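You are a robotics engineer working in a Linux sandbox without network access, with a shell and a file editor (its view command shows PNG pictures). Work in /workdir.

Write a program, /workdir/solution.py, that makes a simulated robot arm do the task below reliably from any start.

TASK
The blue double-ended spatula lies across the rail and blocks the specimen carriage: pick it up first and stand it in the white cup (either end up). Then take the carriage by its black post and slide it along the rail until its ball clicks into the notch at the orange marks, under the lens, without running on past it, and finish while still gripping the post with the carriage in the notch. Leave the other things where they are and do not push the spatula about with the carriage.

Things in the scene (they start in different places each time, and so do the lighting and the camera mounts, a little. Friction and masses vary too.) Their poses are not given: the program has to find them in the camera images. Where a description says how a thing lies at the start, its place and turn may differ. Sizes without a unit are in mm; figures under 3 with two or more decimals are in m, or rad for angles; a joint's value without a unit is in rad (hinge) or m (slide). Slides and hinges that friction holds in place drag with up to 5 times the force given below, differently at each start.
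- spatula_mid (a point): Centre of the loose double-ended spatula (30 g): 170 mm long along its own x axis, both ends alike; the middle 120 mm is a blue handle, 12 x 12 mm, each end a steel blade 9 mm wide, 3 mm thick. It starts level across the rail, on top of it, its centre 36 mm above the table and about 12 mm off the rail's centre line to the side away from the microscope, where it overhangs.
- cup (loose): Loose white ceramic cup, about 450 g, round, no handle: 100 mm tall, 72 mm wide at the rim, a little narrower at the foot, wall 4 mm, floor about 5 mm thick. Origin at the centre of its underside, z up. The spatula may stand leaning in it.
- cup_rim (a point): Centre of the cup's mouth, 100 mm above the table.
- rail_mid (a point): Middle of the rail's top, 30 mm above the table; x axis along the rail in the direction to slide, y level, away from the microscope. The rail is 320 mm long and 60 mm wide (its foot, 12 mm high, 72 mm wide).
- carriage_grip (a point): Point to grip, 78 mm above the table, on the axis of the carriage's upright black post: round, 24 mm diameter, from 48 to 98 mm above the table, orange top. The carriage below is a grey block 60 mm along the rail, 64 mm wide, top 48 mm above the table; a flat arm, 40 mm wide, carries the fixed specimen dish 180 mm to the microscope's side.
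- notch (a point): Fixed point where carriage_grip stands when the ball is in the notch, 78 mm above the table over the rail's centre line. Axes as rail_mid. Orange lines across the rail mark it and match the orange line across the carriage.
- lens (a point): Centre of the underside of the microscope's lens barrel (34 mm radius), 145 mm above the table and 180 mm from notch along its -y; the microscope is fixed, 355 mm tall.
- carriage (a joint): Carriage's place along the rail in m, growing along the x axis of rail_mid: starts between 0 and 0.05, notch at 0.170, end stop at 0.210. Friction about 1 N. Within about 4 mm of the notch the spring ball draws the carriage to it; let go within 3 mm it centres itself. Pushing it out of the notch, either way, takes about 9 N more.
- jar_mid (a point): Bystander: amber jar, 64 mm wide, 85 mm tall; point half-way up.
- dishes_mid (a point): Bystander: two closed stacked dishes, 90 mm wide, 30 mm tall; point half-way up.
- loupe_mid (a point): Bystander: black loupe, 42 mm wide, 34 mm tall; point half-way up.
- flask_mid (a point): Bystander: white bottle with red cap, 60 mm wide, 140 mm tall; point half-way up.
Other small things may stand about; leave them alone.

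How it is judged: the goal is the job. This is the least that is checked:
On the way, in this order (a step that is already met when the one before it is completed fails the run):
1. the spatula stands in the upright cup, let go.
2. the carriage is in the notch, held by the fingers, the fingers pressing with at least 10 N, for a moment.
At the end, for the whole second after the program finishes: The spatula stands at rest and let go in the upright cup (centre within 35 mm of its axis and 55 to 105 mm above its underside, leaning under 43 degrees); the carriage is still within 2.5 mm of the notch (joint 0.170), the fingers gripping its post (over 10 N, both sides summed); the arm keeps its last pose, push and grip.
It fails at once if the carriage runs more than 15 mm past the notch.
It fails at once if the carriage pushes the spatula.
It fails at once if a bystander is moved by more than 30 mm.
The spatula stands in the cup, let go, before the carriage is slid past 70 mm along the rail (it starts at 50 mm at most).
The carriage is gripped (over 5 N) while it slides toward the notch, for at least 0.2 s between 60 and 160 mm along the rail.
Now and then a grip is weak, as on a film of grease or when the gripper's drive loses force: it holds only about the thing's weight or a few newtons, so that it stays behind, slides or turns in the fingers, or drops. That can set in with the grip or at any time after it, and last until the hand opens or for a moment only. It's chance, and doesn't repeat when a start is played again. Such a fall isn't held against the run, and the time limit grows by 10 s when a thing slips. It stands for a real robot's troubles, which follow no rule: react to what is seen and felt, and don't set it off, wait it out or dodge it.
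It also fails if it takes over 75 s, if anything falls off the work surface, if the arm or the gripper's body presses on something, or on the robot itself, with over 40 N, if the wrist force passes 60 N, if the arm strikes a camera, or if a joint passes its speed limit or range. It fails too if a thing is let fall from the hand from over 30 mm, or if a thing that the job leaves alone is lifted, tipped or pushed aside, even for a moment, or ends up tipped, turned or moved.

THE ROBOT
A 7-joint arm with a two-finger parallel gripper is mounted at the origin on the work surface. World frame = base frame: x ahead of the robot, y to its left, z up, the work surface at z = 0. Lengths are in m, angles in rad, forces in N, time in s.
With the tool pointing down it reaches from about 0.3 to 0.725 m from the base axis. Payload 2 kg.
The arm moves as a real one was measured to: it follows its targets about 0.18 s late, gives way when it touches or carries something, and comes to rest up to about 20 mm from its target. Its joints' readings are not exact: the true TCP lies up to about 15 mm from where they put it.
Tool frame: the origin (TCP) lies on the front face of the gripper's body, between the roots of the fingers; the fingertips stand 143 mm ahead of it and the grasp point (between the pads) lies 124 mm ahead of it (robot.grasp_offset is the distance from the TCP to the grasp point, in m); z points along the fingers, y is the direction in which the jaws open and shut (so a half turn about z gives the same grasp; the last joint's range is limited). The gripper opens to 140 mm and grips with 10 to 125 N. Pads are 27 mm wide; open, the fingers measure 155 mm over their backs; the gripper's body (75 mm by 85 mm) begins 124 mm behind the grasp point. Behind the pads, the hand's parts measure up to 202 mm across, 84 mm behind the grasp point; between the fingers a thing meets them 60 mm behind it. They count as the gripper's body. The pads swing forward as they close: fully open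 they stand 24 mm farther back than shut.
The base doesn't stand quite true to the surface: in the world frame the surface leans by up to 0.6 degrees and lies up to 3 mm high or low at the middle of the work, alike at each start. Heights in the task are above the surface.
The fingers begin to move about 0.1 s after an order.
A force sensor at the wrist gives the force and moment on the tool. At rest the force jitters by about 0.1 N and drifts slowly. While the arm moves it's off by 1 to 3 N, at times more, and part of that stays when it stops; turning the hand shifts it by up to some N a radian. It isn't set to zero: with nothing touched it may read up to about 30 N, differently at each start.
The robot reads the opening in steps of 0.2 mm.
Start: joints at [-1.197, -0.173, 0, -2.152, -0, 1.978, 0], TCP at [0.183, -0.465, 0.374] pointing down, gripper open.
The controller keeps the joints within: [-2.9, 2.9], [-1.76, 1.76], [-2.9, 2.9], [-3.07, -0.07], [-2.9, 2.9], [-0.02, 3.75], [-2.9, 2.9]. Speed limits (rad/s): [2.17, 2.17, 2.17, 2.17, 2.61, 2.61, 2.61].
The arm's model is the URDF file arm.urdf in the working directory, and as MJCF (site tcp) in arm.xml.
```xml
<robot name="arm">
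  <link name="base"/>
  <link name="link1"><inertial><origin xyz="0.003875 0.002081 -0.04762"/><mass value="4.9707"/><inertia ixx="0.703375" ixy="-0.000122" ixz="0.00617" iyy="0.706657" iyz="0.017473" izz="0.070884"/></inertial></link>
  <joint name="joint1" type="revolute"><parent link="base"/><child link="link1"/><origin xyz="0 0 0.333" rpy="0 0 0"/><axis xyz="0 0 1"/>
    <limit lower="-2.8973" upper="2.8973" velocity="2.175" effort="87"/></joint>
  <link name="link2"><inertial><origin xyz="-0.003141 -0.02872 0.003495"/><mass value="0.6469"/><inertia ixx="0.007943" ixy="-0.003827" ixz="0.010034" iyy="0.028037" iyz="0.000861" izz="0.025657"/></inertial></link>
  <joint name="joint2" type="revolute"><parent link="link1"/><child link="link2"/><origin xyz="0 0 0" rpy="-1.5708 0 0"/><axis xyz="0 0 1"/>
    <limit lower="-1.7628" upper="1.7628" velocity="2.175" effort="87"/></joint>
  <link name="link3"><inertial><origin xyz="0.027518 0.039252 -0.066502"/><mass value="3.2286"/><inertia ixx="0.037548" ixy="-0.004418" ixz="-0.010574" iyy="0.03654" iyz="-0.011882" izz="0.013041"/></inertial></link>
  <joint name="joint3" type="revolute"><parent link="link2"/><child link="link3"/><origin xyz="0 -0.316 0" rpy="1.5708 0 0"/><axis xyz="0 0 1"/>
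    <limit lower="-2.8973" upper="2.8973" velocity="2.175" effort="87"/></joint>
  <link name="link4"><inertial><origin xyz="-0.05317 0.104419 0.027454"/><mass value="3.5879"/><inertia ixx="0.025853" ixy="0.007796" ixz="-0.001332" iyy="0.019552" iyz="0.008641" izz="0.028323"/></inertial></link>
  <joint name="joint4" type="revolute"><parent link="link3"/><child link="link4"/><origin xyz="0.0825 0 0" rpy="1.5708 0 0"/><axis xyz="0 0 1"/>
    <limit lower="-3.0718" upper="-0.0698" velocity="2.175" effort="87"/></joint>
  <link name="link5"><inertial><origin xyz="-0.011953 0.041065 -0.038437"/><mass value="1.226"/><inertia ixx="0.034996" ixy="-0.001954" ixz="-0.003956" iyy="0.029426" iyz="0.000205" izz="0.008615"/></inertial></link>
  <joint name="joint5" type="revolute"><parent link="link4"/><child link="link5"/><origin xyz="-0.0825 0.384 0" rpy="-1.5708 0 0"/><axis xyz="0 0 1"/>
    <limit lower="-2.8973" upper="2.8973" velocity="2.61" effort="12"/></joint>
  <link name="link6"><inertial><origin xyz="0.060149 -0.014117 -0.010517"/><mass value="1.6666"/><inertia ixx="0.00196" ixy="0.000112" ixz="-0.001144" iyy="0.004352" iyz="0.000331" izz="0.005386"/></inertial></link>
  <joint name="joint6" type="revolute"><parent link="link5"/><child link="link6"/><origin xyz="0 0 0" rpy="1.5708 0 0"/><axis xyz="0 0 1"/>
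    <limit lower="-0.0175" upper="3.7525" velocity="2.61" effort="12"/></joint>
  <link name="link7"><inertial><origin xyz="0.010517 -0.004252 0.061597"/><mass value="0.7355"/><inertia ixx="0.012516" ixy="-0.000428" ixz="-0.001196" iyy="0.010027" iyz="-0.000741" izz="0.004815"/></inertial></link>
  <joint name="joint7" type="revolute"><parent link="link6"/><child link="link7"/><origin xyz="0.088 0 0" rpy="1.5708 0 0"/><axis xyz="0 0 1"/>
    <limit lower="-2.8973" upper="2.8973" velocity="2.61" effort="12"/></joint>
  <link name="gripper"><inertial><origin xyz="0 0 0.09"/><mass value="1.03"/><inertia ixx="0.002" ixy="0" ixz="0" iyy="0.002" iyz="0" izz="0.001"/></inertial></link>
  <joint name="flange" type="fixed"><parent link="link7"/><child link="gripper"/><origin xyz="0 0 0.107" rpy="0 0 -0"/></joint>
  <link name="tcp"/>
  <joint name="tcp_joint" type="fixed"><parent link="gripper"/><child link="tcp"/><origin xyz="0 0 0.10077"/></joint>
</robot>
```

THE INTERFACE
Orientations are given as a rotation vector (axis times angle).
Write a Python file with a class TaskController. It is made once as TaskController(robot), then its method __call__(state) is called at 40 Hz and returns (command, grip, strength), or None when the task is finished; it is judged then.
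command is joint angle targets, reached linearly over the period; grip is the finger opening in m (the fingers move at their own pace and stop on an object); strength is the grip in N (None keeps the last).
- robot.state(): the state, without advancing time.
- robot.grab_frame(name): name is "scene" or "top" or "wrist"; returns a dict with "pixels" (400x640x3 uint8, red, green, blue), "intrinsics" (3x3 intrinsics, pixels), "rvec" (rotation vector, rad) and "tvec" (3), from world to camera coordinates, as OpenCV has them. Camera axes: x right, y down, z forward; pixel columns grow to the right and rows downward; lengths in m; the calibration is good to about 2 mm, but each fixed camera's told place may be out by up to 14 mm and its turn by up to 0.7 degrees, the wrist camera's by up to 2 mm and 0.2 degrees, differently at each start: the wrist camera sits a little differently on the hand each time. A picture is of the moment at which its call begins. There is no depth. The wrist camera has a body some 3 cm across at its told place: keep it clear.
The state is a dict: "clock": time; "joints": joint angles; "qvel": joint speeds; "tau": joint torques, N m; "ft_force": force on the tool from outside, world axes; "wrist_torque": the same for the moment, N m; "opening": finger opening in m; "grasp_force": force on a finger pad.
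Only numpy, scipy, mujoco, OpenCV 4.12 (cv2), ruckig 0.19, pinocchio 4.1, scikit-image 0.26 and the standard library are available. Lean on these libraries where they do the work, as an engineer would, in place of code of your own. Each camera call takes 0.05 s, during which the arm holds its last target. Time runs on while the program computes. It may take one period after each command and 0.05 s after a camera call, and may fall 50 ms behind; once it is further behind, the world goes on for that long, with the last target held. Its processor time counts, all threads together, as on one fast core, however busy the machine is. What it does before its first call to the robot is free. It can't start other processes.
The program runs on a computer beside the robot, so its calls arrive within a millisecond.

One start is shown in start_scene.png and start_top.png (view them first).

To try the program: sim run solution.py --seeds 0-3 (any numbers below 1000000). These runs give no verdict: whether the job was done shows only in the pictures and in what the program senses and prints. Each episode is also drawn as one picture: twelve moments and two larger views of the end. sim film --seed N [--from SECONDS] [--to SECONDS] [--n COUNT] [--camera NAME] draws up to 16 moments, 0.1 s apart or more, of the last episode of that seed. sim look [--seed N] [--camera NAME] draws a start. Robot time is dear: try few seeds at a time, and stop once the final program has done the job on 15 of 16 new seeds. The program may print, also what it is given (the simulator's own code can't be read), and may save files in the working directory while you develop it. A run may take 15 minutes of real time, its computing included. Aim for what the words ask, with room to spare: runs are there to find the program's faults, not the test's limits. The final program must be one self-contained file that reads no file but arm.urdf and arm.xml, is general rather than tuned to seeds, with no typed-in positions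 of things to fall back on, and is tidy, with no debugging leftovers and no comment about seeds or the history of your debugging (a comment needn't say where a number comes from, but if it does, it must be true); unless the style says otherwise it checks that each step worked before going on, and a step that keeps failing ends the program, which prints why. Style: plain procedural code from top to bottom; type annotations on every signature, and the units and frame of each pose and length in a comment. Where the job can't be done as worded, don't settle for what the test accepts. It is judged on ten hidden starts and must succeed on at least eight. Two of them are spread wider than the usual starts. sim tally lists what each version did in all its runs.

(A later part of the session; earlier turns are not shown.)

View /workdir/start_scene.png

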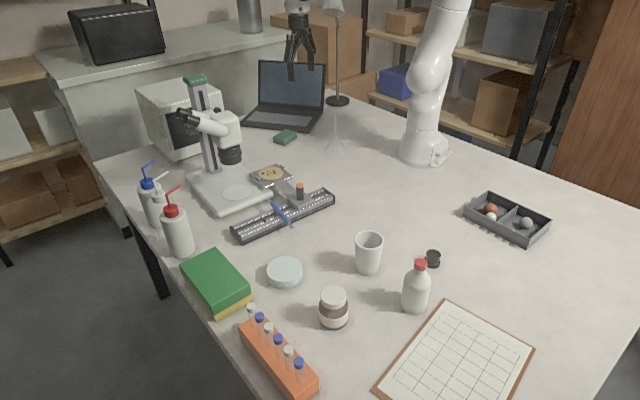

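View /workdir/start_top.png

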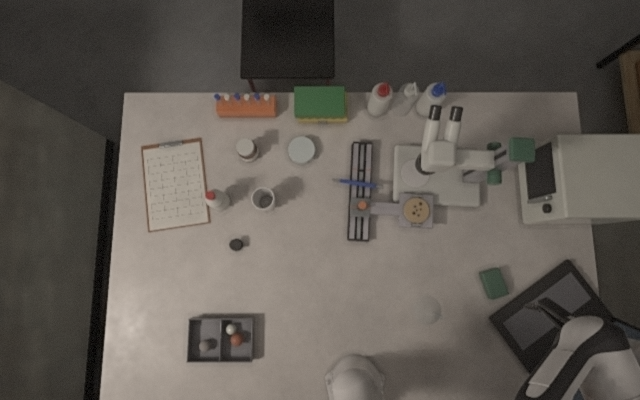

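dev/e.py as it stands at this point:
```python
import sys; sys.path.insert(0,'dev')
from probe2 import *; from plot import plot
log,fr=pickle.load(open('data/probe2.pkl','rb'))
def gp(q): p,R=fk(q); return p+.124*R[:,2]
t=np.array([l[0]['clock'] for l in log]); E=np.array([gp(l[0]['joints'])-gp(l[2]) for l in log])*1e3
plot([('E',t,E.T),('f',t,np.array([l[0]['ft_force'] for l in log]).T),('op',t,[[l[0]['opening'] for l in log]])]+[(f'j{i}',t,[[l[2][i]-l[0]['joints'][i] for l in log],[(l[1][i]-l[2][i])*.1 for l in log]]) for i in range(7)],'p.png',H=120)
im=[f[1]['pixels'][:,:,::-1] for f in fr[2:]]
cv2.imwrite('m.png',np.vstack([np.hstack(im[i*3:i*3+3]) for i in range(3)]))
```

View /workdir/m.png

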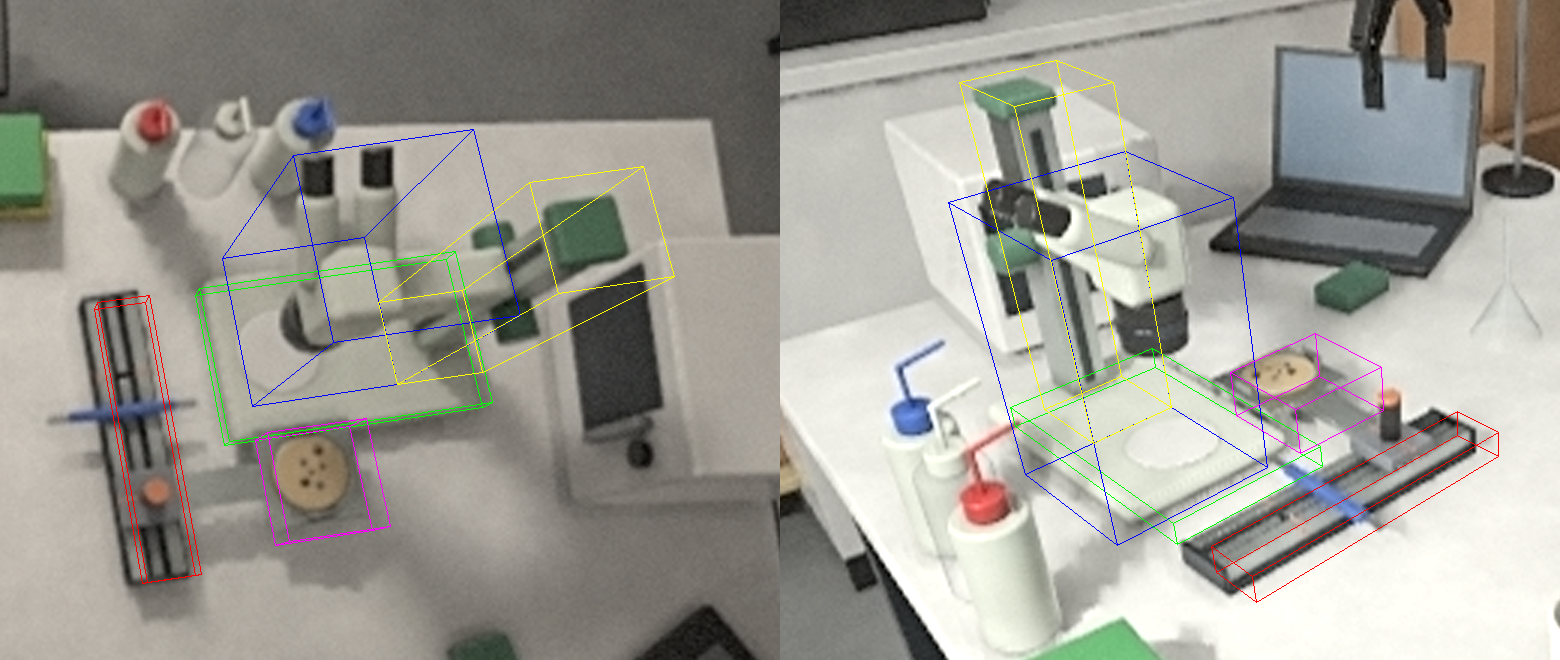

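```bash
cd /workdir; cat > solution.py <<'E'
"""Stand the spatula in the cup, then slide the specimen carriage into its notch.

Units are m, rad, N and s. "World" is the base frame as the joint readings give it: the wrist
camera's pose comes from the same readings, so what it measures close up can be reached exactly.
The "hand" frame is the tool frame moved to the grasp point.
A Pose is (x, y, z, yaw, tilt): the grasp point in the world, the heading of the hand's x axis,
and the turn about the jaw axis that swings the fingers from straight down toward that heading.
Steps that take time are generators: they yield one command for each control period.
"""
from collections import deque
from collections.abc import Generator
from dataclasses import dataclass, field
from itertools import product
from typing import Any

import cv2
import mujoco
import numpy as np
import pinocchio
from scipy.interpolate import BPoly, CubicSpline
from scipy.ndimage import gaussian_filter1d
from scipy.optimize import least_squares
from scipy.spatial.transform import Rotation
from scipy.stats import theilslopes

Array = np.ndarray
Pose = np.ndarray
Command = tuple[Array, float, float]
Steps = Generator[Command, None, Any]

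# The robot.
MODEL = mujoco.MjModel.from_xml_path("arm.xml")
DATA = mujoco.MjData(MODEL)
JOINT_LOW, JOINT_HIGH = MODEL.jnt_range.T  # rad
PERIOD = 0.025  # s
GRASP_OFFSET = 0.124  # m, from the TCP along the tool's z
JOINT_SPEED, JOINT_ACCELERATION = 1.4, 4.0  # rad/s and rad/s^2, the most a move asks for
STRENGTH = 50.0  # N
FIRM_GRIP = 15.0  # N on a pad; less is a weak grip
TRIES = 4

# A model of the arm's servo: springs and dampers on the joints and on the tool, and dry friction.
JOINT_STIFFNESS = np.array([40.0, 30, 50, 25, 35, 25, 10])  # N m/rad
JOINT_DAMPING = np.array([4.0, 6, 5, 5, 3, 2, 1])  # N m s/rad
TOOL_STIFFNESS = np.array([400.0, 400, 400, 15, 15, 15])  # N/m and N m/rad
TOOL_DAMPING = np.array([37.0, 37, 37, 2, 2, 2])  # N s/m and N m s/rad
JOINT_FRICTION = np.array([0.65, 0.7, 0.55, 0.95, 0.75, 0.8, 0.45])  # N m
SERVO_DELAY = 4  # periods

# Sizes of the things, m. Heights are above the table.
HALF_SPATULA, HALF_HANDLE, HANDLE_WIDTH, SPATULA_HEIGHT = 0.085, 0.060, 0.012, 0.036
CUP_HEIGHT, CUP_FLOOR, CUP_RADIUS, CUP_MOUTH = 0.100, 0.005, 0.036, 0.032
RAIL_LENGTH, RAIL_HEIGHT, CARRIAGE_HEIGHT = 0.320, 0.030, 0.048
POST_RADIUS, POST_HEIGHT, POST_GRIP_HEIGHT = 0.012, 0.098, 0.080
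HOLD_OFFSET = 0.047  # from the spatula's centre to where it is held, so the fingers stay above the cup
SPATULA_OPENING, POST_OPENING = 0.044, 0.060
UP = np.array([0.0, 0.0, 1.0])

# Spheres that cover the hand at SPATULA_OPENING: x, y, z in the hand frame and radius, m.
HAND_SPHERES = np.array(
    [(sx * x, sy * y, z, radius)
     for x, y, z, radius in [(0.012, 0.023, 0.017, 0.002), (0.012, 0.029, 0.017, 0.002),
                             (0.010, 0.026, 0.004, 0.006), (0.010, 0.027, -0.010, 0.008),
                             (0.009, 0.028, -0.025, 0.012), (0.009, 0.040, -0.045, 0.018),
                             (0.009, 0.020, -0.065, 0.022), (0.009, 0.050, -0.070, 0.022),
                             (0.009, 0.025, -0.095, 0.025), (0.009, 0.068, -0.100, 0.025),
                             (0.020, 0.025, -0.140, 0.035), (0.000, 0.000, -0.200, 0.060)]
     for sx in (-1, 1) for sy in (-1, 1)] + [(-0.065, 0.023, -0.205, 0.035)])
WRIST_SPHERES = [("link7", 0.07), ("link6", 0.11)]  # body and radius about its origin, m


class StepFailed(Exception):
    """A step did not work and the program cannot go on."""


@dataclass
class Arm:
    """The robot and what it was last told."""
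    robot: Any
    state: dict
    pose: Pose  # where the hand is meant to be
    trail: deque  # the last few reference joint angles, rad, newest last
    trim: Array = field(default_factory=lambda: np.zeros(7))  # integral correction, rad
    opening: float = SPATULA_OPENING  # m
    compliant: bool = False  # True while the hand is tied to the rail: errors are then not fought
    camera_shift: dict = field(default_factory=dict)  # correction of a fixed camera's place, world, m


@dataclass
class View:
    """One picture and its camera."""
    pixels: Array  # RGB, white-balanced
    matrix: Array  # takes a world direction to homogeneous pixels
    centre: Array  # the camera's place, world, m
    fixed: bool


@dataclass
class Spatula:
    """The spatula's pose: in the world when it lies, in the hand frame when it is held."""
    centre: Array  # m
    axis: Array  # unit vector; when held, toward the free end


@dataclass
class Rail:
    """The rail's pose in the world."""
    mid: Array  # middle of its top, m
    heading: float  # of the direction to slide, rad


@dataclass
class Scene:
    """What is known of the things that do not move by themselves."""
    rail: Rail
    post: Array  # centre of the post's top, world, m
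    cup: Array  # centre of the cup's mouth, world, m
    bystanders: list = field(default_factory=list)  # rows as in obstacles()


# ---------------------------------------------------------------- kinematics

def level(heading: float) -> Array:
    """The level unit vector with this heading, world."""
    return np.array([np.cos(heading), np.sin(heading), 0.0])


def hand_rotation(yaw: float, tilt: float) -> Array:
    """The hand's axes, as columns in the world."""
    ahead = level(yaw)
    return np.column_stack([ahead * np.cos(tilt) + UP * np.sin(tilt), level(yaw - np.pi / 2),
                            ahead * np.sin(tilt) - UP * np.cos(tilt)])


def forward(joints: Array) -> tuple[Array, Array]:
    """The grasp point (m) and the hand's axes, in the world. Leaves DATA at these joints."""
    DATA.qpos[:] = joints
    mujoco.mj_kinematics(MODEL, DATA)
    mujoco.mj_comPos(MODEL, DATA)
    rotation = DATA.site_xmat[0].reshape(3, 3).copy()
    return DATA.site_xpos[0] + GRASP_OFFSET * rotation[:, 2], rotation


def jacobian(point: Array) -> Array:
    """The 6 x 7 Jacobian of a point of the hand (world, m) at the joints last given to forward()."""
    matrix = np.zeros((6, 7))
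    mujoco.mj_jac(MODEL, DATA, matrix[:3], matrix[3:], point, MODEL.body("gripper").id)
    return matrix


def inverse(pose: Pose, joints: Array) -> tuple[Array, float]:
    """Joints for a pose, near the given ones and with the elbow upright, and the error left (m, rad)."""
    wanted = hand_rotation(*pose[3:])
    elbow = 0.05 * np.eye(7)[2]
    for _ in range(12):
        point, rotation = forward(joints)
        error = np.r_[pose[:3] - point, pinocchio.log3(wanted @ rotation.T), -elbow @ joints]
        if np.abs(error).max() < 1e-5:
            break
        matrix = np.vstack([jacobian(point), elbow])
        step = np.linalg.solve(matrix.T @ matrix + 1e-5 * np.eye(7), matrix.T @ error)
        joints = joints + step * min(1.0, 0.4 / np.abs(step).max())
    return joints, float(np.abs(error[:6]).max())


def trace(joints: Array, poses: list[Pose], count: int) -> tuple[Array, Array, float]:
    """Poses and joints along the Bezier curve of these control poses, and the least margin (rad)
    to a joint limit or a straight wrist; the margin is negative if the arm cannot follow."""
    curve = BPoly(np.array(poses)[:, None], [0, 1])(np.linspace(0, 1, count))
    path, margin = [], np.inf
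    for pose in curve:
        joints, error = inverse(pose, joints)
        path.append(joints)
        margin = min(margin, *(joints - JOINT_LOW), *(JOINT_HIGH - joints), 3.05 - joints[5])
        if error > 1e-3:
            margin = -1.0
    return curve, np.array(path), margin


# ---------------------------------------------------------------- motion

def servo(arm: Arm, reference: Array) -> Command:
    """The command that makes the joints follow the reference (rad) despite lag and friction."""
    arm.trail.append(reference)
    speed = (reference - arm.trail[-2]) / PERIOD
    acceleration = (reference - 2 * arm.trail[-2] + arm.trail[-3]) / PERIOD ** 2
    error = np.zeros(7) if arm.compliant else arm.trail[0] - arm.state["joints"]
    arm.trim += 2.5 * PERIOD * np.clip(error, -0.01, 0.01)
    forward(reference)
    tool = jacobian(DATA.site_xpos[0])
    torque = np.zeros(7)
    mujoco.mj_crb(MODEL, DATA)
    mujoco.mj_mulM(MODEL, DATA, torque, acceleration)
    torque += JOINT_DAMPING * speed + tool.T @ (TOOL_DAMPING * (tool @ speed))
    torque += 0.8 * JOINT_FRICTION * np.clip(speed / 0.02 + error / 0.003, -1, 1)
    stiffness = np.diag(JOINT_STIFFNESS) + tool.T @ (TOOL_STIFFNESS[:, None] * tool)
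    target = arm.trail[-2] + arm.trim + 0.5 * error + np.linalg.solve(stiffness, torque)
    return np.clip(target, JOINT_LOW + 0.03, JOINT_HIGH - 0.03), arm.opening, STRENGTH


def hold(arm: Arm, seconds: float) -> Steps:
    """Stay at the pose; returns the mean wrist force (world, N) of the last 0.15 s."""
    forces = []
    for _ in range(round(seconds / PERIOD)):
        yield servo(arm, arm.trail[-1])
        forces.append(arm.state["ft_force"])
    return np.mean(forces[-6:], axis=0)


def move(arm: Arm, *poses: Pose, speed: float = 0.5, guard: float = 25.0, settle: float = 0.3) -> Steps:
    """Follow the Bezier curve from the present pose through these control poses, at up to `speed`
    (m/s). Stops and returns False if the wrist force changes by more than `guard` (N)."""
    curve, path, margin = trace(arm.trail[-1], [arm.pose, *poses], 25)
    if margin < 0.03:
        raise StepFailed(f"the arm cannot reach the pose {np.round(poses[-1], 3)}")
    spline = CubicSpline(np.linspace(0, 1, len(path)), np.hstack([curve, path]))
    share = np.linspace(0, 1, 60)
    timing = np.polynomial.Polynomial([0, 0, 0, 10, -15, 6])  # least jerk
    rate = np.gradient(spline(timing(share)), share, axis=0)
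    seconds = max(0.3, np.linalg.norm(rate[:, :3], axis=1).max() / speed,
                  np.abs(rate[:, 5:]).max() / JOINT_SPEED,
                  np.sqrt(np.abs(np.gradient(rate[:, 5:], share, axis=0)).max() / JOINT_ACCELERATION))
    samples = spline(timing(np.linspace(0, 1, int(seconds / PERIOD) + 2)))
    tare = force = np.array(arm.state["ft_force"])
    for index in range(1, len(samples) + round(settle / PERIOD)):
        sample = samples[min(index, len(samples) - 1)]
        arm.pose = sample[:5]
        yield servo(arm, sample[5:])
        force = 0.6 * force + 0.4 * arm.state["ft_force"]
        if np.linalg.norm(force - tare) > guard:
            sample = samples[np.clip(index - SERVO_DELAY - 2, 0, len(samples) - 1)]
            arm.pose = sample[:5]
            arm.trail.extend([sample[5:]] * arm.trail.maxlen)
            yield from hold(arm, 0.2)
            return False
    return True


def travel(arm: Arm, *poses: Pose, speed: float = 0.5, settle: float = 0.3) -> Steps:
    """A move through free space."""
    if not (yield from move(arm, *poses, speed=speed, settle=settle)):
        raise StepFailed("the hand ran into something")


def shifted(pose: Pose, offset: Array) -> Pose:
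    """The pose moved by an offset (world, m)."""
    return pose + np.r_[offset, 0.0, 0.0]


def raised(pose: Pose, height: float) -> Pose:
    """The pose moved straight up to at least this height (world z, m)."""
    return shifted(pose, UP * max(0.0, height - pose[2]))


def is_gripping(arm: Arm, width: float) -> bool:
    """Whether the fingers press firmly on something of this width (m)."""
    return abs(arm.state["opening"] - width) < 0.005 and arm.state["grasp_force"] > FIRM_GRIP


def close_on(arm: Arm, width: float) -> Steps:
    """Close the fingers; returns whether they got a firm grip on something of this width (m)."""
    arm.opening = 0.0
    yield from hold(arm, 0.7)
    return is_gripping(arm, width)


def open_to(arm: Arm, opening: float) -> Steps:
    """Open the fingers to this width (m)."""
    arm.opening = opening
    yield from hold(arm, 0.45)


# ---------------------------------------------------------------- pictures

def grab(arm: Arm, name: str) -> View:
    """Take a picture."""
    frame = arm.robot.grab_frame(name)
    rotation = Rotation.from_rotvec(frame["rvec"]).as_matrix()
    pixels = frame["pixels"].astype(np.float32)
    sparse = pixels[::8, ::8] + 1
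    pixels /= np.median(sparse / sparse.mean(axis=2, keepdims=True), axis=(0, 1))
    centre = -rotation.T @ frame["tvec"] + arm.camera_shift.get(name, 0.0)
    return View(pixels, frame["intrinsics"] @ rotation, centre, name != "wrist")


def project(view: View, points: Array) -> Array:
    """The pixels of world points (m)."""
    image = (points - view.centre) @ view.matrix.T
    return image[..., :2] / image[..., 2:]


def on_plane(view: View, pixels: Array, height: float) -> Array:
    """The world points (m) at this height that are seen at these pixels."""
    rays = np.insert(pixels, 2, 1.0, axis=-1) @ np.linalg.inv(view.matrix).T
    return view.centre + rays * (height - view.centre[2]) / rays[..., 2:]


def lookup(image: Array, pixels: Array) -> Array:
    """The image's values at a 2-D array of pixels."""
    return cv2.remap(image, pixels.astype(np.float32), None, cv2.INTER_LINEAR,
                     borderMode=cv2.BORDER_REPLICATE)


def grid(origin: Array, heading: float, along: Array, across: Array) -> Array:
    """A level grid of world points (m) about the origin, indexed [along the heading, to its left]."""
    return origin + along[:, None, None] * level(heading) + across[:, None] * level(heading + np.pi / 2)


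def shade(view: View) -> Array:
    """Log brightness, so that contrasts do not depend on the light."""
    return np.log(cv2.cvtColor(view.pixels, cv2.COLOR_RGB2GRAY) + 15)


def blueness(view: View) -> Array:
    """About 0.3 on the spatula's handle and 0 on grey."""
    red, green, blue = cv2.split(view.pixels)
    return (blue - np.maximum(red, green)) / (blue + 20)


def orangeness(view: View) -> Array:
    """About 0.3 on orange, and 0 on grey and on red."""
    red, green, blue = cv2.split(view.pixels)
    return np.minimum(red - green, 2.5 * (green - blue)) / (red + 20)


def find_disc(view: View, image: Array, near: Array, reach: float, radius: float) -> tuple[Array, float]:
    """The centre (world, m) and the contrast of the level disc of this radius (m) that stands out
    most in the image, at the height of `near` and within `reach` (m) of it."""
    step = radius / 12
    span = np.arange(-reach, reach, step)
    points = grid(near, 0.0, span, span)
    distance = np.hypot(*np.mgrid[-20:21, -20:21])
    inside, outside = distance <= 12, (distance > 12) & (distance <= 20)
    score = cv2.filter2D(lookup(image, project(view, points)), -1,
                         inside / inside.sum() - outside / outside.sum())
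    best = np.unravel_index(score.argmax(), score.shape)
    return points[best], float(score[best])


def find_post(view: View, near: Array, reach: float) -> Array:
    """The centre of the post's orange top (world, m), at the height of `near`."""
    post, contrast = find_disc(view, orangeness(view), near, reach, POST_RADIUS)
    if contrast < 0.04:
        raise StepFailed("the carriage's post is not to be seen")
    return post


def find_rim(view: View, near: Array, reach: float, step: float) -> tuple[Array, float]:
    """The centre (world, m) and the score of the best bright ring of the cup's size round a darker
    inside, at the height of `near`, within `reach` (m) of it, searched in steps of `step` (m)."""
    span = np.arange(-reach - 0.045, reach + 0.045, step)
    points = grid(near, 0.0, span, span)
    plan = lookup(shade(view), project(view, points))
    score = np.zeros_like(plan)
    for angle in np.linspace(0, 2 * np.pi, 24, endpoint=False):
        inner, rim, outer = (
            cv2.warpAffine(plan, np.c_[np.eye(2), level(angle)[:2] * radius / step], plan.shape,
                           borderMode=cv2.BORDER_REPLICATE) for radius in (0.028, 0.034, 0.041))
        score += np.clip(rim - inner, -0.15, 0.15) + np.clip(rim - outer, -0.15, 0.05)
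    score[np.linalg.norm(points - near, axis=2) > reach] = -np.inf
    best = np.unravel_index(score.argmax(), score.shape)
    return points[best], float(score[best]) / 24


def measure_cup(view: View, near: Array, reach: float) -> Array | None:
    """The centre of the cup's mouth (world, m) in a wrist view; its apparent size gives its height."""
    centre, score = max((find_rim(view, on_plane(view, project(view, near), near[2] + lift), reach, 0.001)
                         for lift in (-0.015, 0.0, 0.015)), key=lambda found: found[1])
    if score < 0.06:
        return None
    spokes = np.array([level(angle) for angle in np.linspace(0, 2 * np.pi, 60, endpoint=False)])
    radii = CUP_MOUTH + np.arange(-0.004, 0.004, 0.0002)
    profiles = lookup(shade(view), project(view, centre + spokes[:, None] * radii[:, None]))
    edge = radii[gaussian_filter1d(profiles, 3, order=1, mode="nearest").argmax(axis=1)]
    fit = least_squares(lambda x: spokes[:, :2] @ x[:2] + x[2] - edge, [0, 0, CUP_MOUTH],
                        loss="cauchy", f_scale=0.0004, x_scale=0.001).x
    return view.centre + (centre + np.r_[fit[:2], 0] - view.centre) * CUP_MOUTH / fit[2]


def rail_heading(view: View, post: Array, headings: Array) -> float:
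    """Which of the headings (world) shows the rail's two dark slots running on from the post."""
    image = shade(view)
    foot = post - UP * (POST_HEIGHT - RAIL_HEIGHT)
    scores = []
    for heading in headings:
        lanes = grid(foot, heading, np.arange(0.04, 0.21, 0.004), np.array([-0.02, -0.01, 0.01, 0.02]))
        strips = lookup(image, project(view, lanes))
        scores.append(np.clip(strips[:, [0, 3]] - strips[:, [1, 2]], -0.4, 0.4).mean())
    if max(scores) < 0.1:
        raise StepFailed("the rail is not to be seen")
    return float(headings[np.argmax(scores)])


def rail_between_ends(view: View, rail: Rail, reach: float) -> Rail:
    """The rail moved along itself, by up to `reach` (m), to lie between its two dark end caps in a
    wrist view; their apparent distance gives its height."""
    step = 0.00025
    along = np.arange(-0.175 - reach, 0.175 + reach, step)
    strip = grid(rail.mid, rail.heading, along, np.linspace(-0.026, -0.018, 7))
    slope = gaussian_filter1d(lookup(shade(view), project(view, strip)).mean(axis=1), 3, order=1)
    rise, fall = np.sqrt(np.maximum(slope, 0)), np.sqrt(np.maximum(-slope, 0))
    lengths = range(int(0.94 * RAIL_LENGTH / step), int(1.06 * RAIL_LENGTH / step))
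    length = max(lengths, key=lambda count: (rise[:-count] * fall[count:]).max())
    start = int((rise[:-length] * fall[length:]).argmax())
    mid = rail.mid + level(rail.heading) * (along[start] + length * step / 2)
    return Rail(view.centre + (mid - view.centre) * RAIL_LENGTH / (length * step), rail.heading)


def measure_rail(view: View, post: Array, heading: float) -> tuple[Rail, Array]:
    """The rail and the post's top (world, m) in a wrist view, from rough values of both."""
    post = find_post(view, post, 0.06)
    heading = rail_heading(view, post, heading + np.radians(np.arange(-6, 6, 0.5)))
    foot = post - UP * (POST_HEIGHT - RAIL_HEIGHT)
    along, across = np.arange(0.04, 0.205, 0.002), np.arange(-0.02, 0.02, 0.00025)
    slope = gaussian_filter1d(lookup(shade(view), project(view, grid(foot, heading, along, across))),
                              3, order=1)
    gap = 110  # grid steps between the outer edges of the two slots
    centres = across[(slope[:, gap:] - slope[:, :-gap]).argmax(axis=1) + gap // 2]
    turn, offset = theilslopes(centres, along)[:2]
    origin = foot + level(heading + np.pi / 2) * offset
    rail = rail_between_ends(view, Rail(origin + level(heading + turn) * 0.075, heading + turn), 0.04)
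    return rail, find_post(view, on_plane(view, project(view, post), top_of(rail, POST_HEIGHT)), 0.03)


def top_of(rail: Rail, height: float) -> float:
    """The world z (m) of something this high above the table beside the rail."""
    return rail.mid[2] - RAIL_HEIGHT + height


def orange_line(view: View, rail: Rail, height: float, near: float, reach: float) -> float:
    """Where an orange line at this height above the table crosses the microscope's side of the rail:
    m along the rail from its middle, within `reach` of `near`."""
    along = np.arange(near - reach, near + reach, 0.00025)
    strip = grid(np.r_[rail.mid[:2], top_of(rail, height)], rail.heading, along,
                 np.linspace(-0.028, -0.020, 7))
    red, _, blue = lookup(view.pixels, project(view, strip)).mean(axis=1).T
    warmth = gaussian_filter1d((red - blue) / (red + 20), 4)
    warmth -= np.median(warmth)
    if warmth.max() < 0.03:
        raise StepFailed("an orange line on the rail or the carriage is not to be seen")
    weights = np.maximum(warmth - warmth.max() / 2, 0) * (np.abs(along - along[warmth.argmax()]) < 0.005)
    return float(np.average(along, weights=weights))


def blue_bars(view: View) -> list[tuple[Array, float]]:
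    """Each blue patch as its two ends (2 x 2, pixels) and its width (pixels)."""
    blue = blueness(view)
    mask = cv2.GaussianBlur(blue, (0, 0), 0.8) > (0.07 if view.fixed else 0.10)
    count, labels, stats, _ = cv2.connectedComponentsWithStats(mask.astype(np.uint8))
    bars = []
    for label in range(1, count):
        left, top, columns, rows, area = stats[label]
        if not 20 < area < 6000:
            continue
        window = np.s_[top:top + rows, left:left + columns]
        values = blue[window] * (labels[window] == label)
        peak = np.percentile(values[values > 0], 80)
        points = np.argwhere(values > peak / 2)[:, ::-1] + (left, top)
        if peak < 0.11 or len(points) < 10:
            continue
        centre = points.mean(axis=0)
        spread, axes = np.linalg.eigh(np.cov(points.T))
        along = (points - centre) @ axes[:, 1]
        span = np.arange(along.min() - 3, along.max() + 3, 0.1)
        line = centre + span[:, None] * axes[:, 1]
        profile = lookup(blue, line[:, None] + np.arange(-1, 2)[:, None] * axes[:, 0]).mean(axis=1)
        inside = np.flatnonzero(profile > min(peak, profile.max()) / 2)
        if len(inside) > 30:
            bars.append((line[inside[[0, -1]]], float(np.sqrt(12 * spread[0]))))
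    return bars


def bar_near(view: View, point: Array, reach: float) -> Array | None:
    """The ends (pixels) of the longest thin blue patch seen within `reach` (m) of a world point."""
    pixel = project(view, point)
    scale = np.linalg.norm(view.matrix[0] - view.matrix[2] * (view.matrix[0] @ view.matrix[2]))
    scale /= (point - view.centre) @ view.matrix[2]  # pixels per m at the point
    found = [ends for ends, width in blue_bars(view) if width < 0.028 * scale
             and np.linalg.norm(np.linspace(*ends, 20) - pixel, axis=1).min() < reach * scale]
    return max(found, key=lambda ends: np.linalg.norm(ends[1] - ends[0]), default=None)


def spot_spatula(view: View, height: float) -> Array | None:
    """The centre (world, m) of the blue patch in reach that is most like a handle at this height."""
    best, least = None, 0.06
    for ends, width in blue_bars(view):
        points = on_plane(view, ends, height)
        length = np.linalg.norm(points[1] - points[0])
        centre = points.mean(axis=0)
        mismatch = abs(length - 2 * HALF_HANDLE)
        slim = width < 0.33 * np.linalg.norm(ends[1] - ends[0])
        if slim and mismatch < least and centre[0] > 0.1 and np.hypot(*centre[:2]) < 0.8:
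            best, least = centre, mismatch
    return best


def handle_ends(view: View, spatula: Spatula) -> Array:
    """The pixels at which the two ends of the handle's outline appear, for a spatula in the world."""
    ends = spatula.centre + np.outer([-HALF_HANDLE, HALF_HANDLE], spatula.axis)
    side = np.cross(UP, spatula.axis)
    side /= np.linalg.norm(side) + 1e-9
    corners = np.array([a * side + b * np.cross(spatula.axis, side) for a in (-1, 1) for b in (-1, 1)])
    pixels = project(view, ends)
    along = (pixels[1] - pixels[0]) / np.linalg.norm(pixels[1] - pixels[0])
    beyond = (project(view, ends[:, None] + 0.004 * corners) - pixels[:, None]) @ along
    return pixels + np.outer([beyond[0].min(), beyond[1].max()], along)


def measure_spatula(views: list[View], near: Array) -> Spatula | None:
    """The lying spatula in the world, near a rough centre (m). The last view, from the wrist,
    gives its place; the others mainly tell whether it slopes."""
    seen = [(view, ends) for view in views if (ends := bar_near(view, near, 0.06)) is not None]
    if not seen or seen[-1][0] is not views[-1]:
        return None

    def spatula(x: Array) -> Spatula:
        return Spatula(x[:3], level(x[3]) * np.cos(x[4]) + UP * np.sin(x[4]))

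    def misfit(x: Array, slope_doubt: float) -> Array:
        errors = [x[4] / slope_doubt]
        for view, ends in seen:
            model = handle_ends(view, spatula(x))
            along = (model[1] - model[0]) / np.linalg.norm(model[1] - model[0])
            first, second = model - ends[::1 if (ends[1] - ends[0]) @ along > 0 else -1]
            place, length, turn = (10.0, 4.0, 1.0) if view.fixed else (2.0, 0.7, 0.7)  # doubts, pixels
            errors += [*(first + second) / 2 / (0.5 if view is views[-1] else place),
                       (second - first) @ along / length, (second - first) @ (along[::-1] * (-1, 1)) / turn]
        return np.array(errors)

    first, second = on_plane(views[-1], seen[-1][1], near[2])
    fit = np.r_[(first + second) / 2, np.arctan2(*(second - first)[1::-1]), 0.0]
    for slope_doubt in (0.5, 0.005):  # a slope too small to be real is taken as level
        fit = least_squares(misfit, fit, args=(slope_doubt,), loss="soft_l1", x_scale="jac", max_nfev=25).x
        if abs(fit[4]) > 0.08:
            break
    return spatula(fit)


def free_end(view: View, pads: Array) -> Array | None:
    """The ends (pixels) of the handle held at this world point (m), the free end last."""
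    ends = bar_near(view, pads, 0.05)
    if ends is None:
        return None
    return ends[np.argsort(np.linalg.norm(ends - project(view, pads), axis=1))]


def in_world(held: Spatula, joints: Array) -> Spatula:
    """A held spatula's pose in the world."""
    point, rotation = forward(joints)
    return Spatula(point + rotation @ held.centre, rotation @ held.axis)


def is_seated(arm: Arm, held: Spatula, view: View) -> bool:
    """Whether a wrist view shows the handle's free end where this pose in the hand puts it."""
    spatula = in_world(held, arm.state["joints"])
    ends = free_end(view, spatula.centre - HOLD_OFFSET * spatula.axis)
    return ends is not None and np.linalg.norm(ends[1] - handle_ends(view, spatula)[1]) < 5.0


def measure_held(arm: Arm, held: Spatula, views: list[View], turn_doubt: float) -> Spatula | None:
    """The spatula in the hand frame, after it may have slid between the pads and turned by about
    `turn_doubt` (rad) from its last known pose there."""
    joints = arm.state["joints"]
    point, rotation = forward(joints)
    pads = held.centre - HOLD_OFFSET * held.axis
    angle = np.arctan2(held.axis[2], -held.axis[0])
    seen = [(view, ends) for view in views if (ends := free_end(view, point + rotation @ pads)) is not None]
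    if not seen:
        return None

    def spatula(x: Array) -> Spatula:
        axis = np.array([-np.cos(x[0]), 0.0, np.sin(x[0])])
        return Spatula(pads + (HOLD_OFFSET + x[1]) * axis + np.array([axis[2] * x[2], x[3], -axis[0] * x[2]]), axis)

    def misfit(x: Array) -> Array:
        errors = [(x[0] - angle) / turn_doubt, *(x[1:] / (0.010, 0.003, 0.002))]
        for view, ends in seen:
            model = handle_ends(view, in_world(spatula(x), joints))
            along = (model[1] - model[0]) / np.linalg.norm(model[1] - model[0])
            errors += [*(model[1] - ends[1]) / (3.0 if view.fixed else 1.0),
                       (ends[1] - ends[0]) @ (along[::-1] * (-1, 1)) / 1.0]
        return np.array(errors)

    fits = [least_squares(misfit, [angle + turn * turn_doubt, 0, 0, 0], loss="soft_l1", x_scale="jac", max_nfev=20)
            for turn in (0.0, 1.0)]
    return spatula(min(fits, key=lambda fit: fit.cost).x)


# ---------------------------------------------------------------- planning

def obstacles(scene: Scene) -> Array:
    """Rounded boxes that stand on the table, as rows of: centre x and y (world), heading,
    half length, half width, radius added all round, world z of the top; m and rad."""
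    rail = scene.rail
    post = (scene.post - rail.mid) @ level(rail.heading)
    parts = [  # centre along and to the left of the rail's middle, half sizes, radius, height; m
        (0.0, 0.0, 0.167, 0.030, 0.0, RAIL_HEIGHT),
        (0.0, 0.0, 0.167, 0.036, 0.0, 0.012),  # the rail's foot
        (post, 0.0, 0.030, 0.032, 0.0, CARRIAGE_HEIGHT),
        (post, 0.0, 0.0, 0.0, POST_RADIUS + 0.002, POST_HEIGHT),
        (post, -0.08, 0.020, 0.050, 0.0, CARRIAGE_HEIGHT),  # the carriage's arm
        (post, -0.18, 0.055, 0.055, 0.0, 0.060),  # the specimen dish
        (0.07, -0.25, 0.092, 0.145, 0.0, 0.025),  # the microscope's base
        (0.115, -0.27, 0.105, 0.145, 0.0, 0.355)]  # the microscope
    rows = [(*(rail.mid + x * level(rail.heading) + y * level(rail.heading + np.pi / 2))[:2], rail.heading,
             *sizes, top_of(rail, height)) for x, y, *sizes, height in parts]
    return np.array(rows + [(*scene.cup[:2], 0, 0, 0, CUP_RADIUS + 0.002, scene.cup[2])] + scene.bystanders)


def clearance(joints: Array, boxes: Array, table: float) -> float:
    """The least distance (m) from the hand and wrist to the boxes and to the table (world z)."""
    point, rotation = forward(joints)
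    centres = np.vstack([point + HAND_SPHERES[:, :3] @ rotation.T,
                         *(DATA.body(name).xpos for name, _ in WRIST_SPHERES)])
    radii = np.r_[HAND_SPHERES[:, 3], [radius for _, radius in WRIST_SPHERES]]
    x, y, heading, half_x, half_y, rounding, top = boxes.T
    local = (centres[:, :1] - x + 1j * (centres[:, 1:2] - y)) * np.exp(-1j * heading)
    out_x, out_y = np.abs(local.real) - half_x, np.abs(local.imag) - half_y
    beside = np.hypot(np.maximum(out_x, 0), np.maximum(out_y, 0)) + np.minimum(np.maximum(out_x, out_y), 0)
    beside, above = beside - rounding, centres[:, 2:] - top
    gaps = np.hypot(np.maximum(beside, 0), np.maximum(above, 0)) + np.minimum(np.maximum(beside, above), 0)
    return float((np.minimum(gaps.min(axis=1), centres[:, 2] - table) - radii).min())


def look_pose(scene: Scene, point: Array, height: float) -> Pose:
    """The hand straight down at this world z (m), jaws along the rail, with the point (world, m)
    in the part of the wrist picture that the fingers leave clear."""
    yaw = scene.rail.heading + np.pi / 2
    return np.r_[(point + 0.07 * level(yaw))[:2], height, yaw, 0.0]


def grasp_pose(spatula: Spatula, angle: float, depth: float) -> Pose:
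    """The pose that holds the handle near its back end, the fingers leaning toward the free end by
    `angle` (rad) from square and the handle `depth` (m) ahead of the grasp point."""
    bearing = np.arctan2(spatula.centre[1], spatula.centre[0])
    yaw = bearing + np.angle(-(spatula.axis[0] + 1j * spatula.axis[1]) * np.exp(-1j * bearing))
    tilt = -np.arcsin(spatula.axis[2]) - angle
    point = spatula.centre - HOLD_OFFSET * spatula.axis - depth * hand_rotation(yaw, tilt)[:, 2]
    return np.r_[point, yaw, tilt]


def hover_pose(grasp: Pose) -> Pose:
    """The pose above and behind a grasp from which the whole handle shows between the fingers."""
    return shifted(grasp, 0.05 * UP - 0.05 * hand_rotation(*grasp[3:])[:, 2])


def plan_grasp(arm: Arm, scene: Scene, spatula: Spatula, ends: tuple[int, ...]) -> tuple[Spatula, Pose]:
    """The spatula with its axis toward the free end, and the grasp. The more the fingers lean now,
    the less the hand has to tip at the cup; `ends` are the signs of the axis to consider."""
    boxes = obstacles(scene)
    table = top_of(scene.rail, 0.0)
    underside = spatula.centre[2] - abs(spatula.axis[2]) * HALF_HANDLE - HANDLE_WIDTH / 2
    if underside < table + 0.010:
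        table = underside
    options = []
    for sign, angle in product(ends, np.radians([35, 30, 25, 20, 15, 10])):
        option = Spatula(spatula.centre, sign * spatula.axis)
        _, path, margin = trace(arm.trail[-1], [arm.pose, grasp_pose(option, angle, 0.0)], 6)
        for depth in np.arange(0.004, 0.0185, 0.002) if margin > 0.1 else []:
            pose = grasp_pose(option, angle, depth)
            gap = clearance(inverse(pose, path[-1])[0], boxes, table)
            options.append((400 * min(gap, 0.002) + 30 * min(gap, 0.006) + angle - 30 * depth, gap, option, pose))
    if not options:
        raise StepFailed("the spatula lies out of reach")
    _, gap, option, pose = max(options, key=lambda entry: entry[0])
    if gap < -0.004:
        raise StepFailed("there is no room for the fingers where the spatula lies")
    return option, pose


def cup_pose(held: Spatula, cup: Array, yaw: float, tip_height: float) -> Pose:
    """The pose that holds the spatula nearly upright, aimed through the middle of the cup, its lower
    tip this high (m) above the cup's floor. A slight lean spares the hand some tilt."""
    upright = np.pi / 2 - np.arctan2(held.axis[2], -held.axis[0])
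    tilt = upright - np.clip(upright - np.radians(45), 0, np.radians(13))
    rotation = hand_rotation(yaw, tilt)
    axis = rotation @ held.axis
    tip = cup - UP * 0.05 + axis * (CUP_FLOOR + tip_height - CUP_HEIGHT + 0.05) / axis[2]
    return np.r_[tip - rotation @ (held.centre + HALF_SPATULA * held.axis), yaw, tilt]


def plan_carry(arm: Arm, scene: Scene, held: Spatula) -> list[Pose]:
    """Control poses from here to above the cup, with the heading that leaves most room there."""
    boxes = obstacles(scene)
    bearing = np.arctan2(scene.cup[1], scene.cup[0])
    options = []
    for yaw in bearing + np.radians([45, 60, 75, 90, 105, -45, -60, -75, -90, -105]):
        above = cup_pose(held, scene.cup, yaw, 0.13)
        poses = [raised(arm.pose, above[2] + 0.02), np.r_[above[:2], above[2] + 0.02, yaw, 0.0], above]
        _, path, margin = trace(arm.trail[-1], [arm.pose, *poses], 12)
        _, descent, low_margin = trace(path[-1], [above, cup_pose(held, scene.cup, yaw, 0.0)], 3)
        margin = min(margin, low_margin)
        if margin > 0.08:
            gap = min(clearance(joints, boxes[np.abs(boxes[:, 0] - scene.cup[0]) > 0], 0.0)
                      for joints in [*path[6:], *descent])
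            options.append((40 * min(gap, 0.04) + 2 * min(margin, 0.3) - 0.2 * abs(yaw - arm.pose[3]), gap, poses))
    best = max(options, key=lambda entry: entry[0], default=None)
    if best is None or best[1] < -0.005:
        raise StepFailed("there is no clear way to bring the spatula over the cup")
    return best[2]


# ---------------------------------------------------------------- the job

def survey(arm: Arm) -> Steps:
    """Find the things from the top camera, then measure the cup and the rail from close up.
    Returns the scene and the spatula's rough centre (world, m)."""
    fixed = {name: grab(arm, name) for name in ("top", "scene")}
    top = fixed["top"]
    centre = spot_spatula(top, SPATULA_HEIGHT)
    if centre is None:
        raise StepFailed("the spatula is not to be seen")
    post = find_post(top, np.r_[centre[:2], POST_HEIGHT], 0.18)
    heading = rail_heading(top, post, np.arctan2(*(centre - post)[1::-1]) + np.radians(np.arange(-40, 40)))
    cup, _ = find_rim(top, np.r_[(centre + 0.2 * level(heading + np.pi / 2))[:2], CUP_HEIGHT], 0.42, 0.003)
    scene = Scene(Rail(np.r_[centre[:2], RAIL_HEIGHT], heading), post, cup)

    over_cup = look_pose(scene, cup, 0.24)
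    yield from travel(arm, raised(arm.pose, 0.52), raised(arm.pose, 0.52), raised(over_cup, 0.5), over_cup,
                      speed=0.8, settle=0.4)
    scene.cup = measure_cup(grab(arm, "wrist"), cup, 0.05)
    if scene.cup is None:
        raise StepFailed("the cup is not to be seen")

    yield from travel(arm, look_pose(scene, post + 0.06 * level(heading), 0.19), settle=0.4)
    view = grab(arm, "wrist")
    scene.rail, scene.post = measure_rail(view, post, heading)
    ends = bar_near(view, centre, 0.06)
    if ends is None:
        raise StepFailed("the spatula is not to be seen from the wrist")
    centre = on_plane(view, ends, top_of(scene.rail, SPATULA_HEIGHT)).mean(axis=0)
    for name, camera in fixed.items():
        ends = bar_near(camera, centre, 0.06)
        if ends is not None:
            ray = on_plane(camera, ends, centre[2]).mean(axis=0) - camera.centre
            miss = centre - camera.centre
            arm.camera_shift[name] = miss - ray * (miss @ ray) / (ray @ ray)
    return scene, centre


def search_spatula(arm: Arm, scene: Scene) -> Steps:
    """Find a spatula that got away and bring the wrist camera over it; returns its rough centre."""
    aside = np.r_[0.36 * level(np.arctan2(scene.cup[1], scene.cup[0]) + 0.8)[:2], 0.35, arm.pose[3], 0.0]
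    for pose in (np.r_[raised(arm.pose, 0.28)[:4], 0.0], aside):
        yield from travel(arm, raised(arm.pose, 0.28), pose)
        for name in ("wrist", "top", "scene"):
            centre = spot_spatula(grab(arm, name), top_of(scene.rail, 0.02))
            if centre is not None:
                yield from travel(arm, look_pose(scene, centre + 0.05 * level(scene.rail.heading), 0.21))
                return centre
    raise StepFailed("the spatula got away and is not to be seen")


def pick_spatula(arm: Arm, scene: Scene, centre: Array) -> Steps:
    """Pick up the spatula that lies in view near this world point (m).
    Returns its pose in the hand frame, or None, with the fingers open, if it did not come along."""
    views = [grab(arm, name) for name in ("scene", "top", "wrist")]
    spatula = measure_spatula(views, centre)
    if spatula is None:
        return None
    spatula, grasp = plan_grasp(arm, scene, spatula, (1, -1))
    hover = hover_pose(grasp)
    yield from travel(arm, raised(hover, arm.pose[2]), hover, settle=0.4)
    closer = measure_spatula(views + [grab(arm, "wrist")], spatula.centre)
    if closer is not None:
        spatula, grasp = plan_grasp(arm, scene, closer, (int(np.sign(closer.axis @ spatula.axis)),))

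    yield from move(arm, shifted(hover_pose(grasp), -0.03 * UP), shifted(grasp, 0.02 * UP), speed=0.15, guard=9.0)
    if not (yield from move(arm, grasp, speed=0.04, guard=5.0)):
        yield from travel(arm, shifted(arm.pose, 0.002 * UP))
    held = None
    if arm.pose[2] < grasp[2] + 0.008 and (yield from close_on(arm, HANDLE_WIDTH)):
        point, rotation = forward(arm.state["joints"])
        axis = spatula.axis @ rotation * (1, 0, 1)
        held = Spatula((spatula.centre - point) @ rotation * (1, 0, 1), axis / np.linalg.norm(axis))
        held = measure_held(arm, held, [grab(arm, "wrist")], 0.02)
    if held is not None:
        grasp = arm.pose
        yield from travel(arm, shifted(grasp, 0.02 * UP), speed=0.1, settle=0.2)
        if is_gripping(arm, HANDLE_WIDTH) and is_seated(arm, held, grab(arm, "wrist")):
            return held
        if arm.state["opening"] > HANDLE_WIDTH / 2:
            yield from move(arm, shifted(grasp, 0.002 * UP), speed=0.05, guard=5.0)
    yield from open_to(arm, SPATULA_OPENING)
    yield from travel(arm, hover_pose(arm.pose), speed=0.2, settle=0.0)
    return None


def stand_spatula(arm: Arm, scene: Scene, held: Spatula) -> Steps:
    """Carry the held spatula to the cup, stand it on the cup's floor and let go.
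    Returns early, with the fingers open, if it drops on the way."""
    yield from travel(arm, *plan_carry(arm, scene, held), speed=0.35)
    for _ in range(2 * TRIES):
        if arm.state["opening"] < HANDLE_WIDTH / 2:
            break
        view = grab(arm, "wrist")
        if not is_seated(arm, held, view):
            held = measure_held(arm, held, [grab(arm, "scene"), grab(arm, "top"), view], 1.0) or held
        cup = measure_cup(view, scene.cup, 0.02)
        if cup is not None and np.linalg.norm(cup - scene.cup) < 0.025:
            scene.cup = cup
        above = cup_pose(held, scene.cup, arm.pose[3], 0.13)
        if np.linalg.norm(above[:3] - arm.pose[:3]) > 0.012 or abs(above[4] - arm.pose[4]) > 0.1:
            yield from travel(arm, above, speed=0.2)
            continue
        low = cup_pose(held, scene.cup, above[3], 0.012)
        if (yield from move(arm, above, above, low, speed=0.12, guard=6.0, settle=0.15)) or arm.pose[2] < low[2] + 0.005:
            yield from move(arm, cup_pose(held, scene.cup, above[3], -0.004), speed=0.025, guard=3.0, settle=0.1)
            yield from open_to(arm, SPATULA_OPENING)
            yield from travel(arm, shifted(arm.pose, 0.04 * UP - 0.05 * hand_rotation(*arm.pose[3:])[:, 2]),
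                              speed=0.2, settle=0.0)
            return
        yield from travel(arm, above, speed=0.2)
    else:
        raise StepFailed("the spatula would not go into the cup")
    yield from open_to(arm, SPATULA_OPENING)


def is_in_cup(arm: Arm, scene: Scene) -> Steps:
    """Look straight down into the cup; returns whether the spatula stands in it."""
    pose = look_pose(scene, scene.cup, 0.27)
    yield from travel(arm, np.r_[raised(arm.pose, 0.27)[:4], arm.pose[4] / 2], pose)
    view = grab(arm, "wrist")
    ends = bar_near(view, scene.cup, CUP_MOUTH)
    if ends is None:
        return False
    first, second = on_plane(view, ends, scene.cup[2])
    return np.linalg.norm(first - second) < 0.1 and np.linalg.norm((first + second) / 2 - scene.cup) < CUP_RADIUS


def clear_rail(arm: Arm, scene: Scene, centre: Array) -> Steps:
    """Get the spatula, which lies in view near this world point (m), to stand in the cup."""
    for attempt in range(TRIES):
        if attempt:
            centre = yield from search_spatula(arm, scene)
        held = yield from pick_spatula(arm, scene, centre)
        if held is None:
            print("The spatula did not come along.")
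            continue
        yield from stand_spatula(arm, scene, held)
        if (yield from is_in_cup(arm, scene)):
            return
        print("The spatula is not in the cup.")
    raise StepFailed("the spatula could not be stood in the cup")


def take_post(arm: Arm, scene: Scene) -> Steps:
    """Put the open fingers before and behind the post, so that pushing needs no friction.
    Returns the place of the orange marks, m along the rail from its middle."""
    arm.opening = POST_OPENING
    above = np.r_[scene.post[:2], top_of(scene.rail, 0.15), scene.rail.heading + np.pi / 2, 0.0]
    yield from travel(arm, raised(above, arm.pose[2]), raised(above, arm.pose[2]), above, settle=0.4)
    for _ in range(TRIES):
        view = grab(arm, "wrist")
        scene.rail, scene.post = rail, post = measure_rail(view, scene.post, scene.rail.heading)
        notch = orange_line(view, rail, RAIL_HEIGHT, (post - rail.mid) @ level(rail.heading) + 0.145, 0.045)
        grip = np.r_[post[:2], top_of(rail, POST_GRIP_HEIGHT), rail.heading + np.pi / 2, 0.0]
        if (yield from move(arm, raised(grip, above[2] - 0.02), grip, speed=0.1, guard=8.0)):
            return notch
        yield from travel(arm, above, speed=0.15, settle=0.4)
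    raise StepFailed("the fingers cannot get down beside the post")


def grip_post(arm: Arm) -> Steps:
    """Make sure of a firm grip on the post, opening and closing again if it is weak."""
    for _ in range(TRIES):
        if is_gripping(arm, 2 * POST_RADIUS):
            return
        if arm.opening == 0.0:
            print("The grip on the post is weak.")
            yield from open_to(arm, POST_OPENING)
        yield from close_on(arm, 2 * POST_RADIUS)
    raise StepFailed("the fingers get no firm grip on the post")


def creep(arm: Arm, velocity: Array) -> Command:
    """One period of moving the pose at this velocity (world, m/s)."""
    arm.pose = shifted(arm.pose, velocity * PERIOD)
    return servo(arm, inverse(arm.pose, arm.trail[-1])[0])


def push(arm: Arm, direction: Array, distance: float, tare: Array) -> Steps:
    """Move the hand `distance` (m) in a world direction, slowing toward the end and giving way across
    it. Stops early if the grip weakens or something resists; `tare` is the idle wrist force (N)."""
    goal = forward(arm.state["joints"])[0] @ direction + distance
    speed, force = 0.0, np.zeros(3)
    while (left := goal - forward(arm.state["joints"])[0] @ direction) > 0.0005:
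        force += 0.25 * (arm.state["ft_force"] - tare - force)
        lead = arm.pose[:3] @ direction - goal
        if not is_gripping(arm, 2 * POST_RADIUS) or force @ direction < -18.0 or lead > 0.03:
            break
        speed = min(speed + 0.15 * PERIOD, 0.06, 0.008 + 1.5 * left)
        yield creep(arm, speed * direction + 0.002 * (force - direction * (force @ direction)))
    yield from hold(arm, 0.2)


def relax(arm: Arm, tare: Array) -> Steps:
    """Give way until the hand no longer pushes; `tare` is the idle wrist force (world, N)."""
    force = np.zeros(3)
    for _ in range(round(0.8 / PERIOD)):
        force += 0.4 * (arm.state["ft_force"] - tare - force)
        yield creep(arm, 0.004 * force)
    yield from hold(arm, 0.2)


def way_to_go(arm: Arm, scene: Scene, notch: float) -> float:
    """How far (m) the carriage's orange line is short of the marks, seen from the wrist."""
    view = grab(arm, "wrist")
    rail = rail_between_ends(view, scene.rail, 0.005)
    hand = (forward(arm.state["joints"])[0] - rail.mid) @ level(rail.heading)
    return notch - orange_line(view, rail, CARRIAGE_HEIGHT, hand, 0.02)


def slide_carriage(arm: Arm, scene: Scene) -> Steps:
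    """Slide the carriage into the notch and keep hold of it."""
    notch = yield from take_post(arm, scene)
    along = level(scene.rail.heading)
    tare = yield from hold(arm, 0.2)
    arm.compliant = True
    for _ in range(3 * TRIES):
        yield from grip_post(arm)
        left = way_to_go(arm, scene, notch)
        if left > 0.045:
            yield from push(arm, along, left - 0.03, tare)
        elif abs(left) > 0.0013:
            yield from push(arm, np.sign(left) * along, abs(left), tare)
            yield from relax(arm, tare)
        elif is_gripping(arm, 2 * POST_RADIUS):
            print(f"Done: the carriage is {abs(left) * 1000:.1f} mm from the marks.")
            return
    raise StepFailed("the carriage would not settle in the notch")


def do_job(robot: Any, state: dict) -> tuple[Arm, Steps]:
    """The arm as it stands at the start, and the steps of the whole job."""
    point, rotation = forward(state["joints"])
    pose = np.r_[point, np.arctan2(rotation[1, 0], rotation[0, 0]), 0.0]
    joints = inverse(pose, np.array(state["joints"]))[0]
    arm = Arm(robot, state, pose, deque([joints] * (SERVO_DELAY + 1), maxlen=SERVO_DELAY + 1))

    def steps() -> Steps:
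        scene, centre = yield from survey(arm)
        yield from clear_rail(arm, scene, centre)
        yield from slide_carriage(arm, scene)

    return arm, steps()


class TaskController:
    """Runs the job's steps, one command at each call."""

    def __init__(self, robot: Any) -> None:
        self.arm, self.steps = do_job(robot, robot.state())

    def __call__(self, state: dict) -> Command | None:
        self.arm.state = state
        try:
            return next(self.steps, None)
        except StepFailed as reason:
            print(f"Stopping: {reason}.")
            return None
E
cat > dev/t1.py <<'E'
import sys,pickle,glob,time; sys.path.insert(0,'.')
from solution import *
import types
np.set_printoptions(precision=4,suppress=True)
def mk(f,name):
    arm=types.SimpleNamespace(robot=types.SimpleNamespace(grab_frame=lambda n:f),camera_shift={}); return grab(arm,name)
if __name__=='__main__':
    log,fr=pickle.load(open('data/probe2.pkl','rb'))
    V=[mk(f[1],f[0]) for f in fr]
    for p in sorted(glob.glob('data/top/*'))+['start_top.png']:
        f=dict(fr[0][1]); f['pixels']=cv2.imread(p)[:,:,::-1]; top=mk(f,'top'); t=time.time()
        c=spot_spatula(top,.036)
        post,pc=find_disc(top,orangeness(top),np.r_[c[:2],.098],.18,.012)
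        h=rail_heading(top,post,np.arctan2(*(c-post)[1::-1])+np.radians(np.arange(-40,40)))
        cup,s=find_rim(top,np.r_[(c+.2*level(h+np.pi/2))[:2],.1],.42,.003); t=time.time()-t
        u=project(top,cup).astype(int); t2=mk(f,'top'); t2.pixels[u[1]-14:u[1]+15,u[0]-14:u[0]+15]=130
        s2=find_rim(t2,np.r_[(c+.2*level(h+np.pi/2))[:2],.1],.42,.003)
        e=bar_near(top,c,.06); L=np.linalg.norm(np.subtract(*on_plane(top,e,.036)))
        print(p[-7:],c[:2],'L %.3f'%L,'post',((post-c)@level(h)).round(3),((post-c)@level(h+np.pi/2)).round(3),'%.2f'%pc,'h %.0f'%np.degrees(h),'cup',cup[:2],'%.3f next %.3f'%(s,s2[1]),s2[0][:2],'%.2fs'%t)
    for i in (2,3,4,9):
        t=time.time(); rail,post=measure_rail(V[i],np.array([.51,-.096,.098]),.12); print(i,rail,post,time.time()-t)
        print('  marks',orange_line(V[i],rail,.03,.06,.045),'car',orange_line(V[i],rail,.048,-.08,.02),(post-rail.mid)@level(rail.heading),(post-rail.mid)@level(rail.heading+np.pi/2))
        t=time.time();print('  ',measure_spatula([V[0],V[1],V[i]],np.array([.6,-.07,.036])),time.time()-t)
    print(measure_spatula([V[0],V[1],V[2],V[3]],np.array([.6,-.07,.036])))
    for i in (5,6):
        t=time.time();print(measure_cup(V[i],np.array([.55,.25,.1]),.05),find_rim(V[i],np.array([.55,.25,.1]),.05,.001),time.time()-t)
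E
python dev/t1.py
```

```text
100.png [ 0.5924 -0.0424] L 0.118 post -0.009 -0.004 0.14 h -185 cup [ 0.8164 -0.2778] 0.091 next 0.078 [ 0.6394 -0.4668] 0.22s
Traceback (most recent call last):
  File "/workdir/dev/t1.py", line 14, in <module>
    h=rail_heading(top,post,np.arctan2(*(c-post)[1::-1])+np.radians(np.arange(-40,40)))
  File "/workdir/solution.py", line 390, in rail_heading
    raise StepFailed("the rail is not to be seen")
solution.StepFailed: the rail is not to be seen
```

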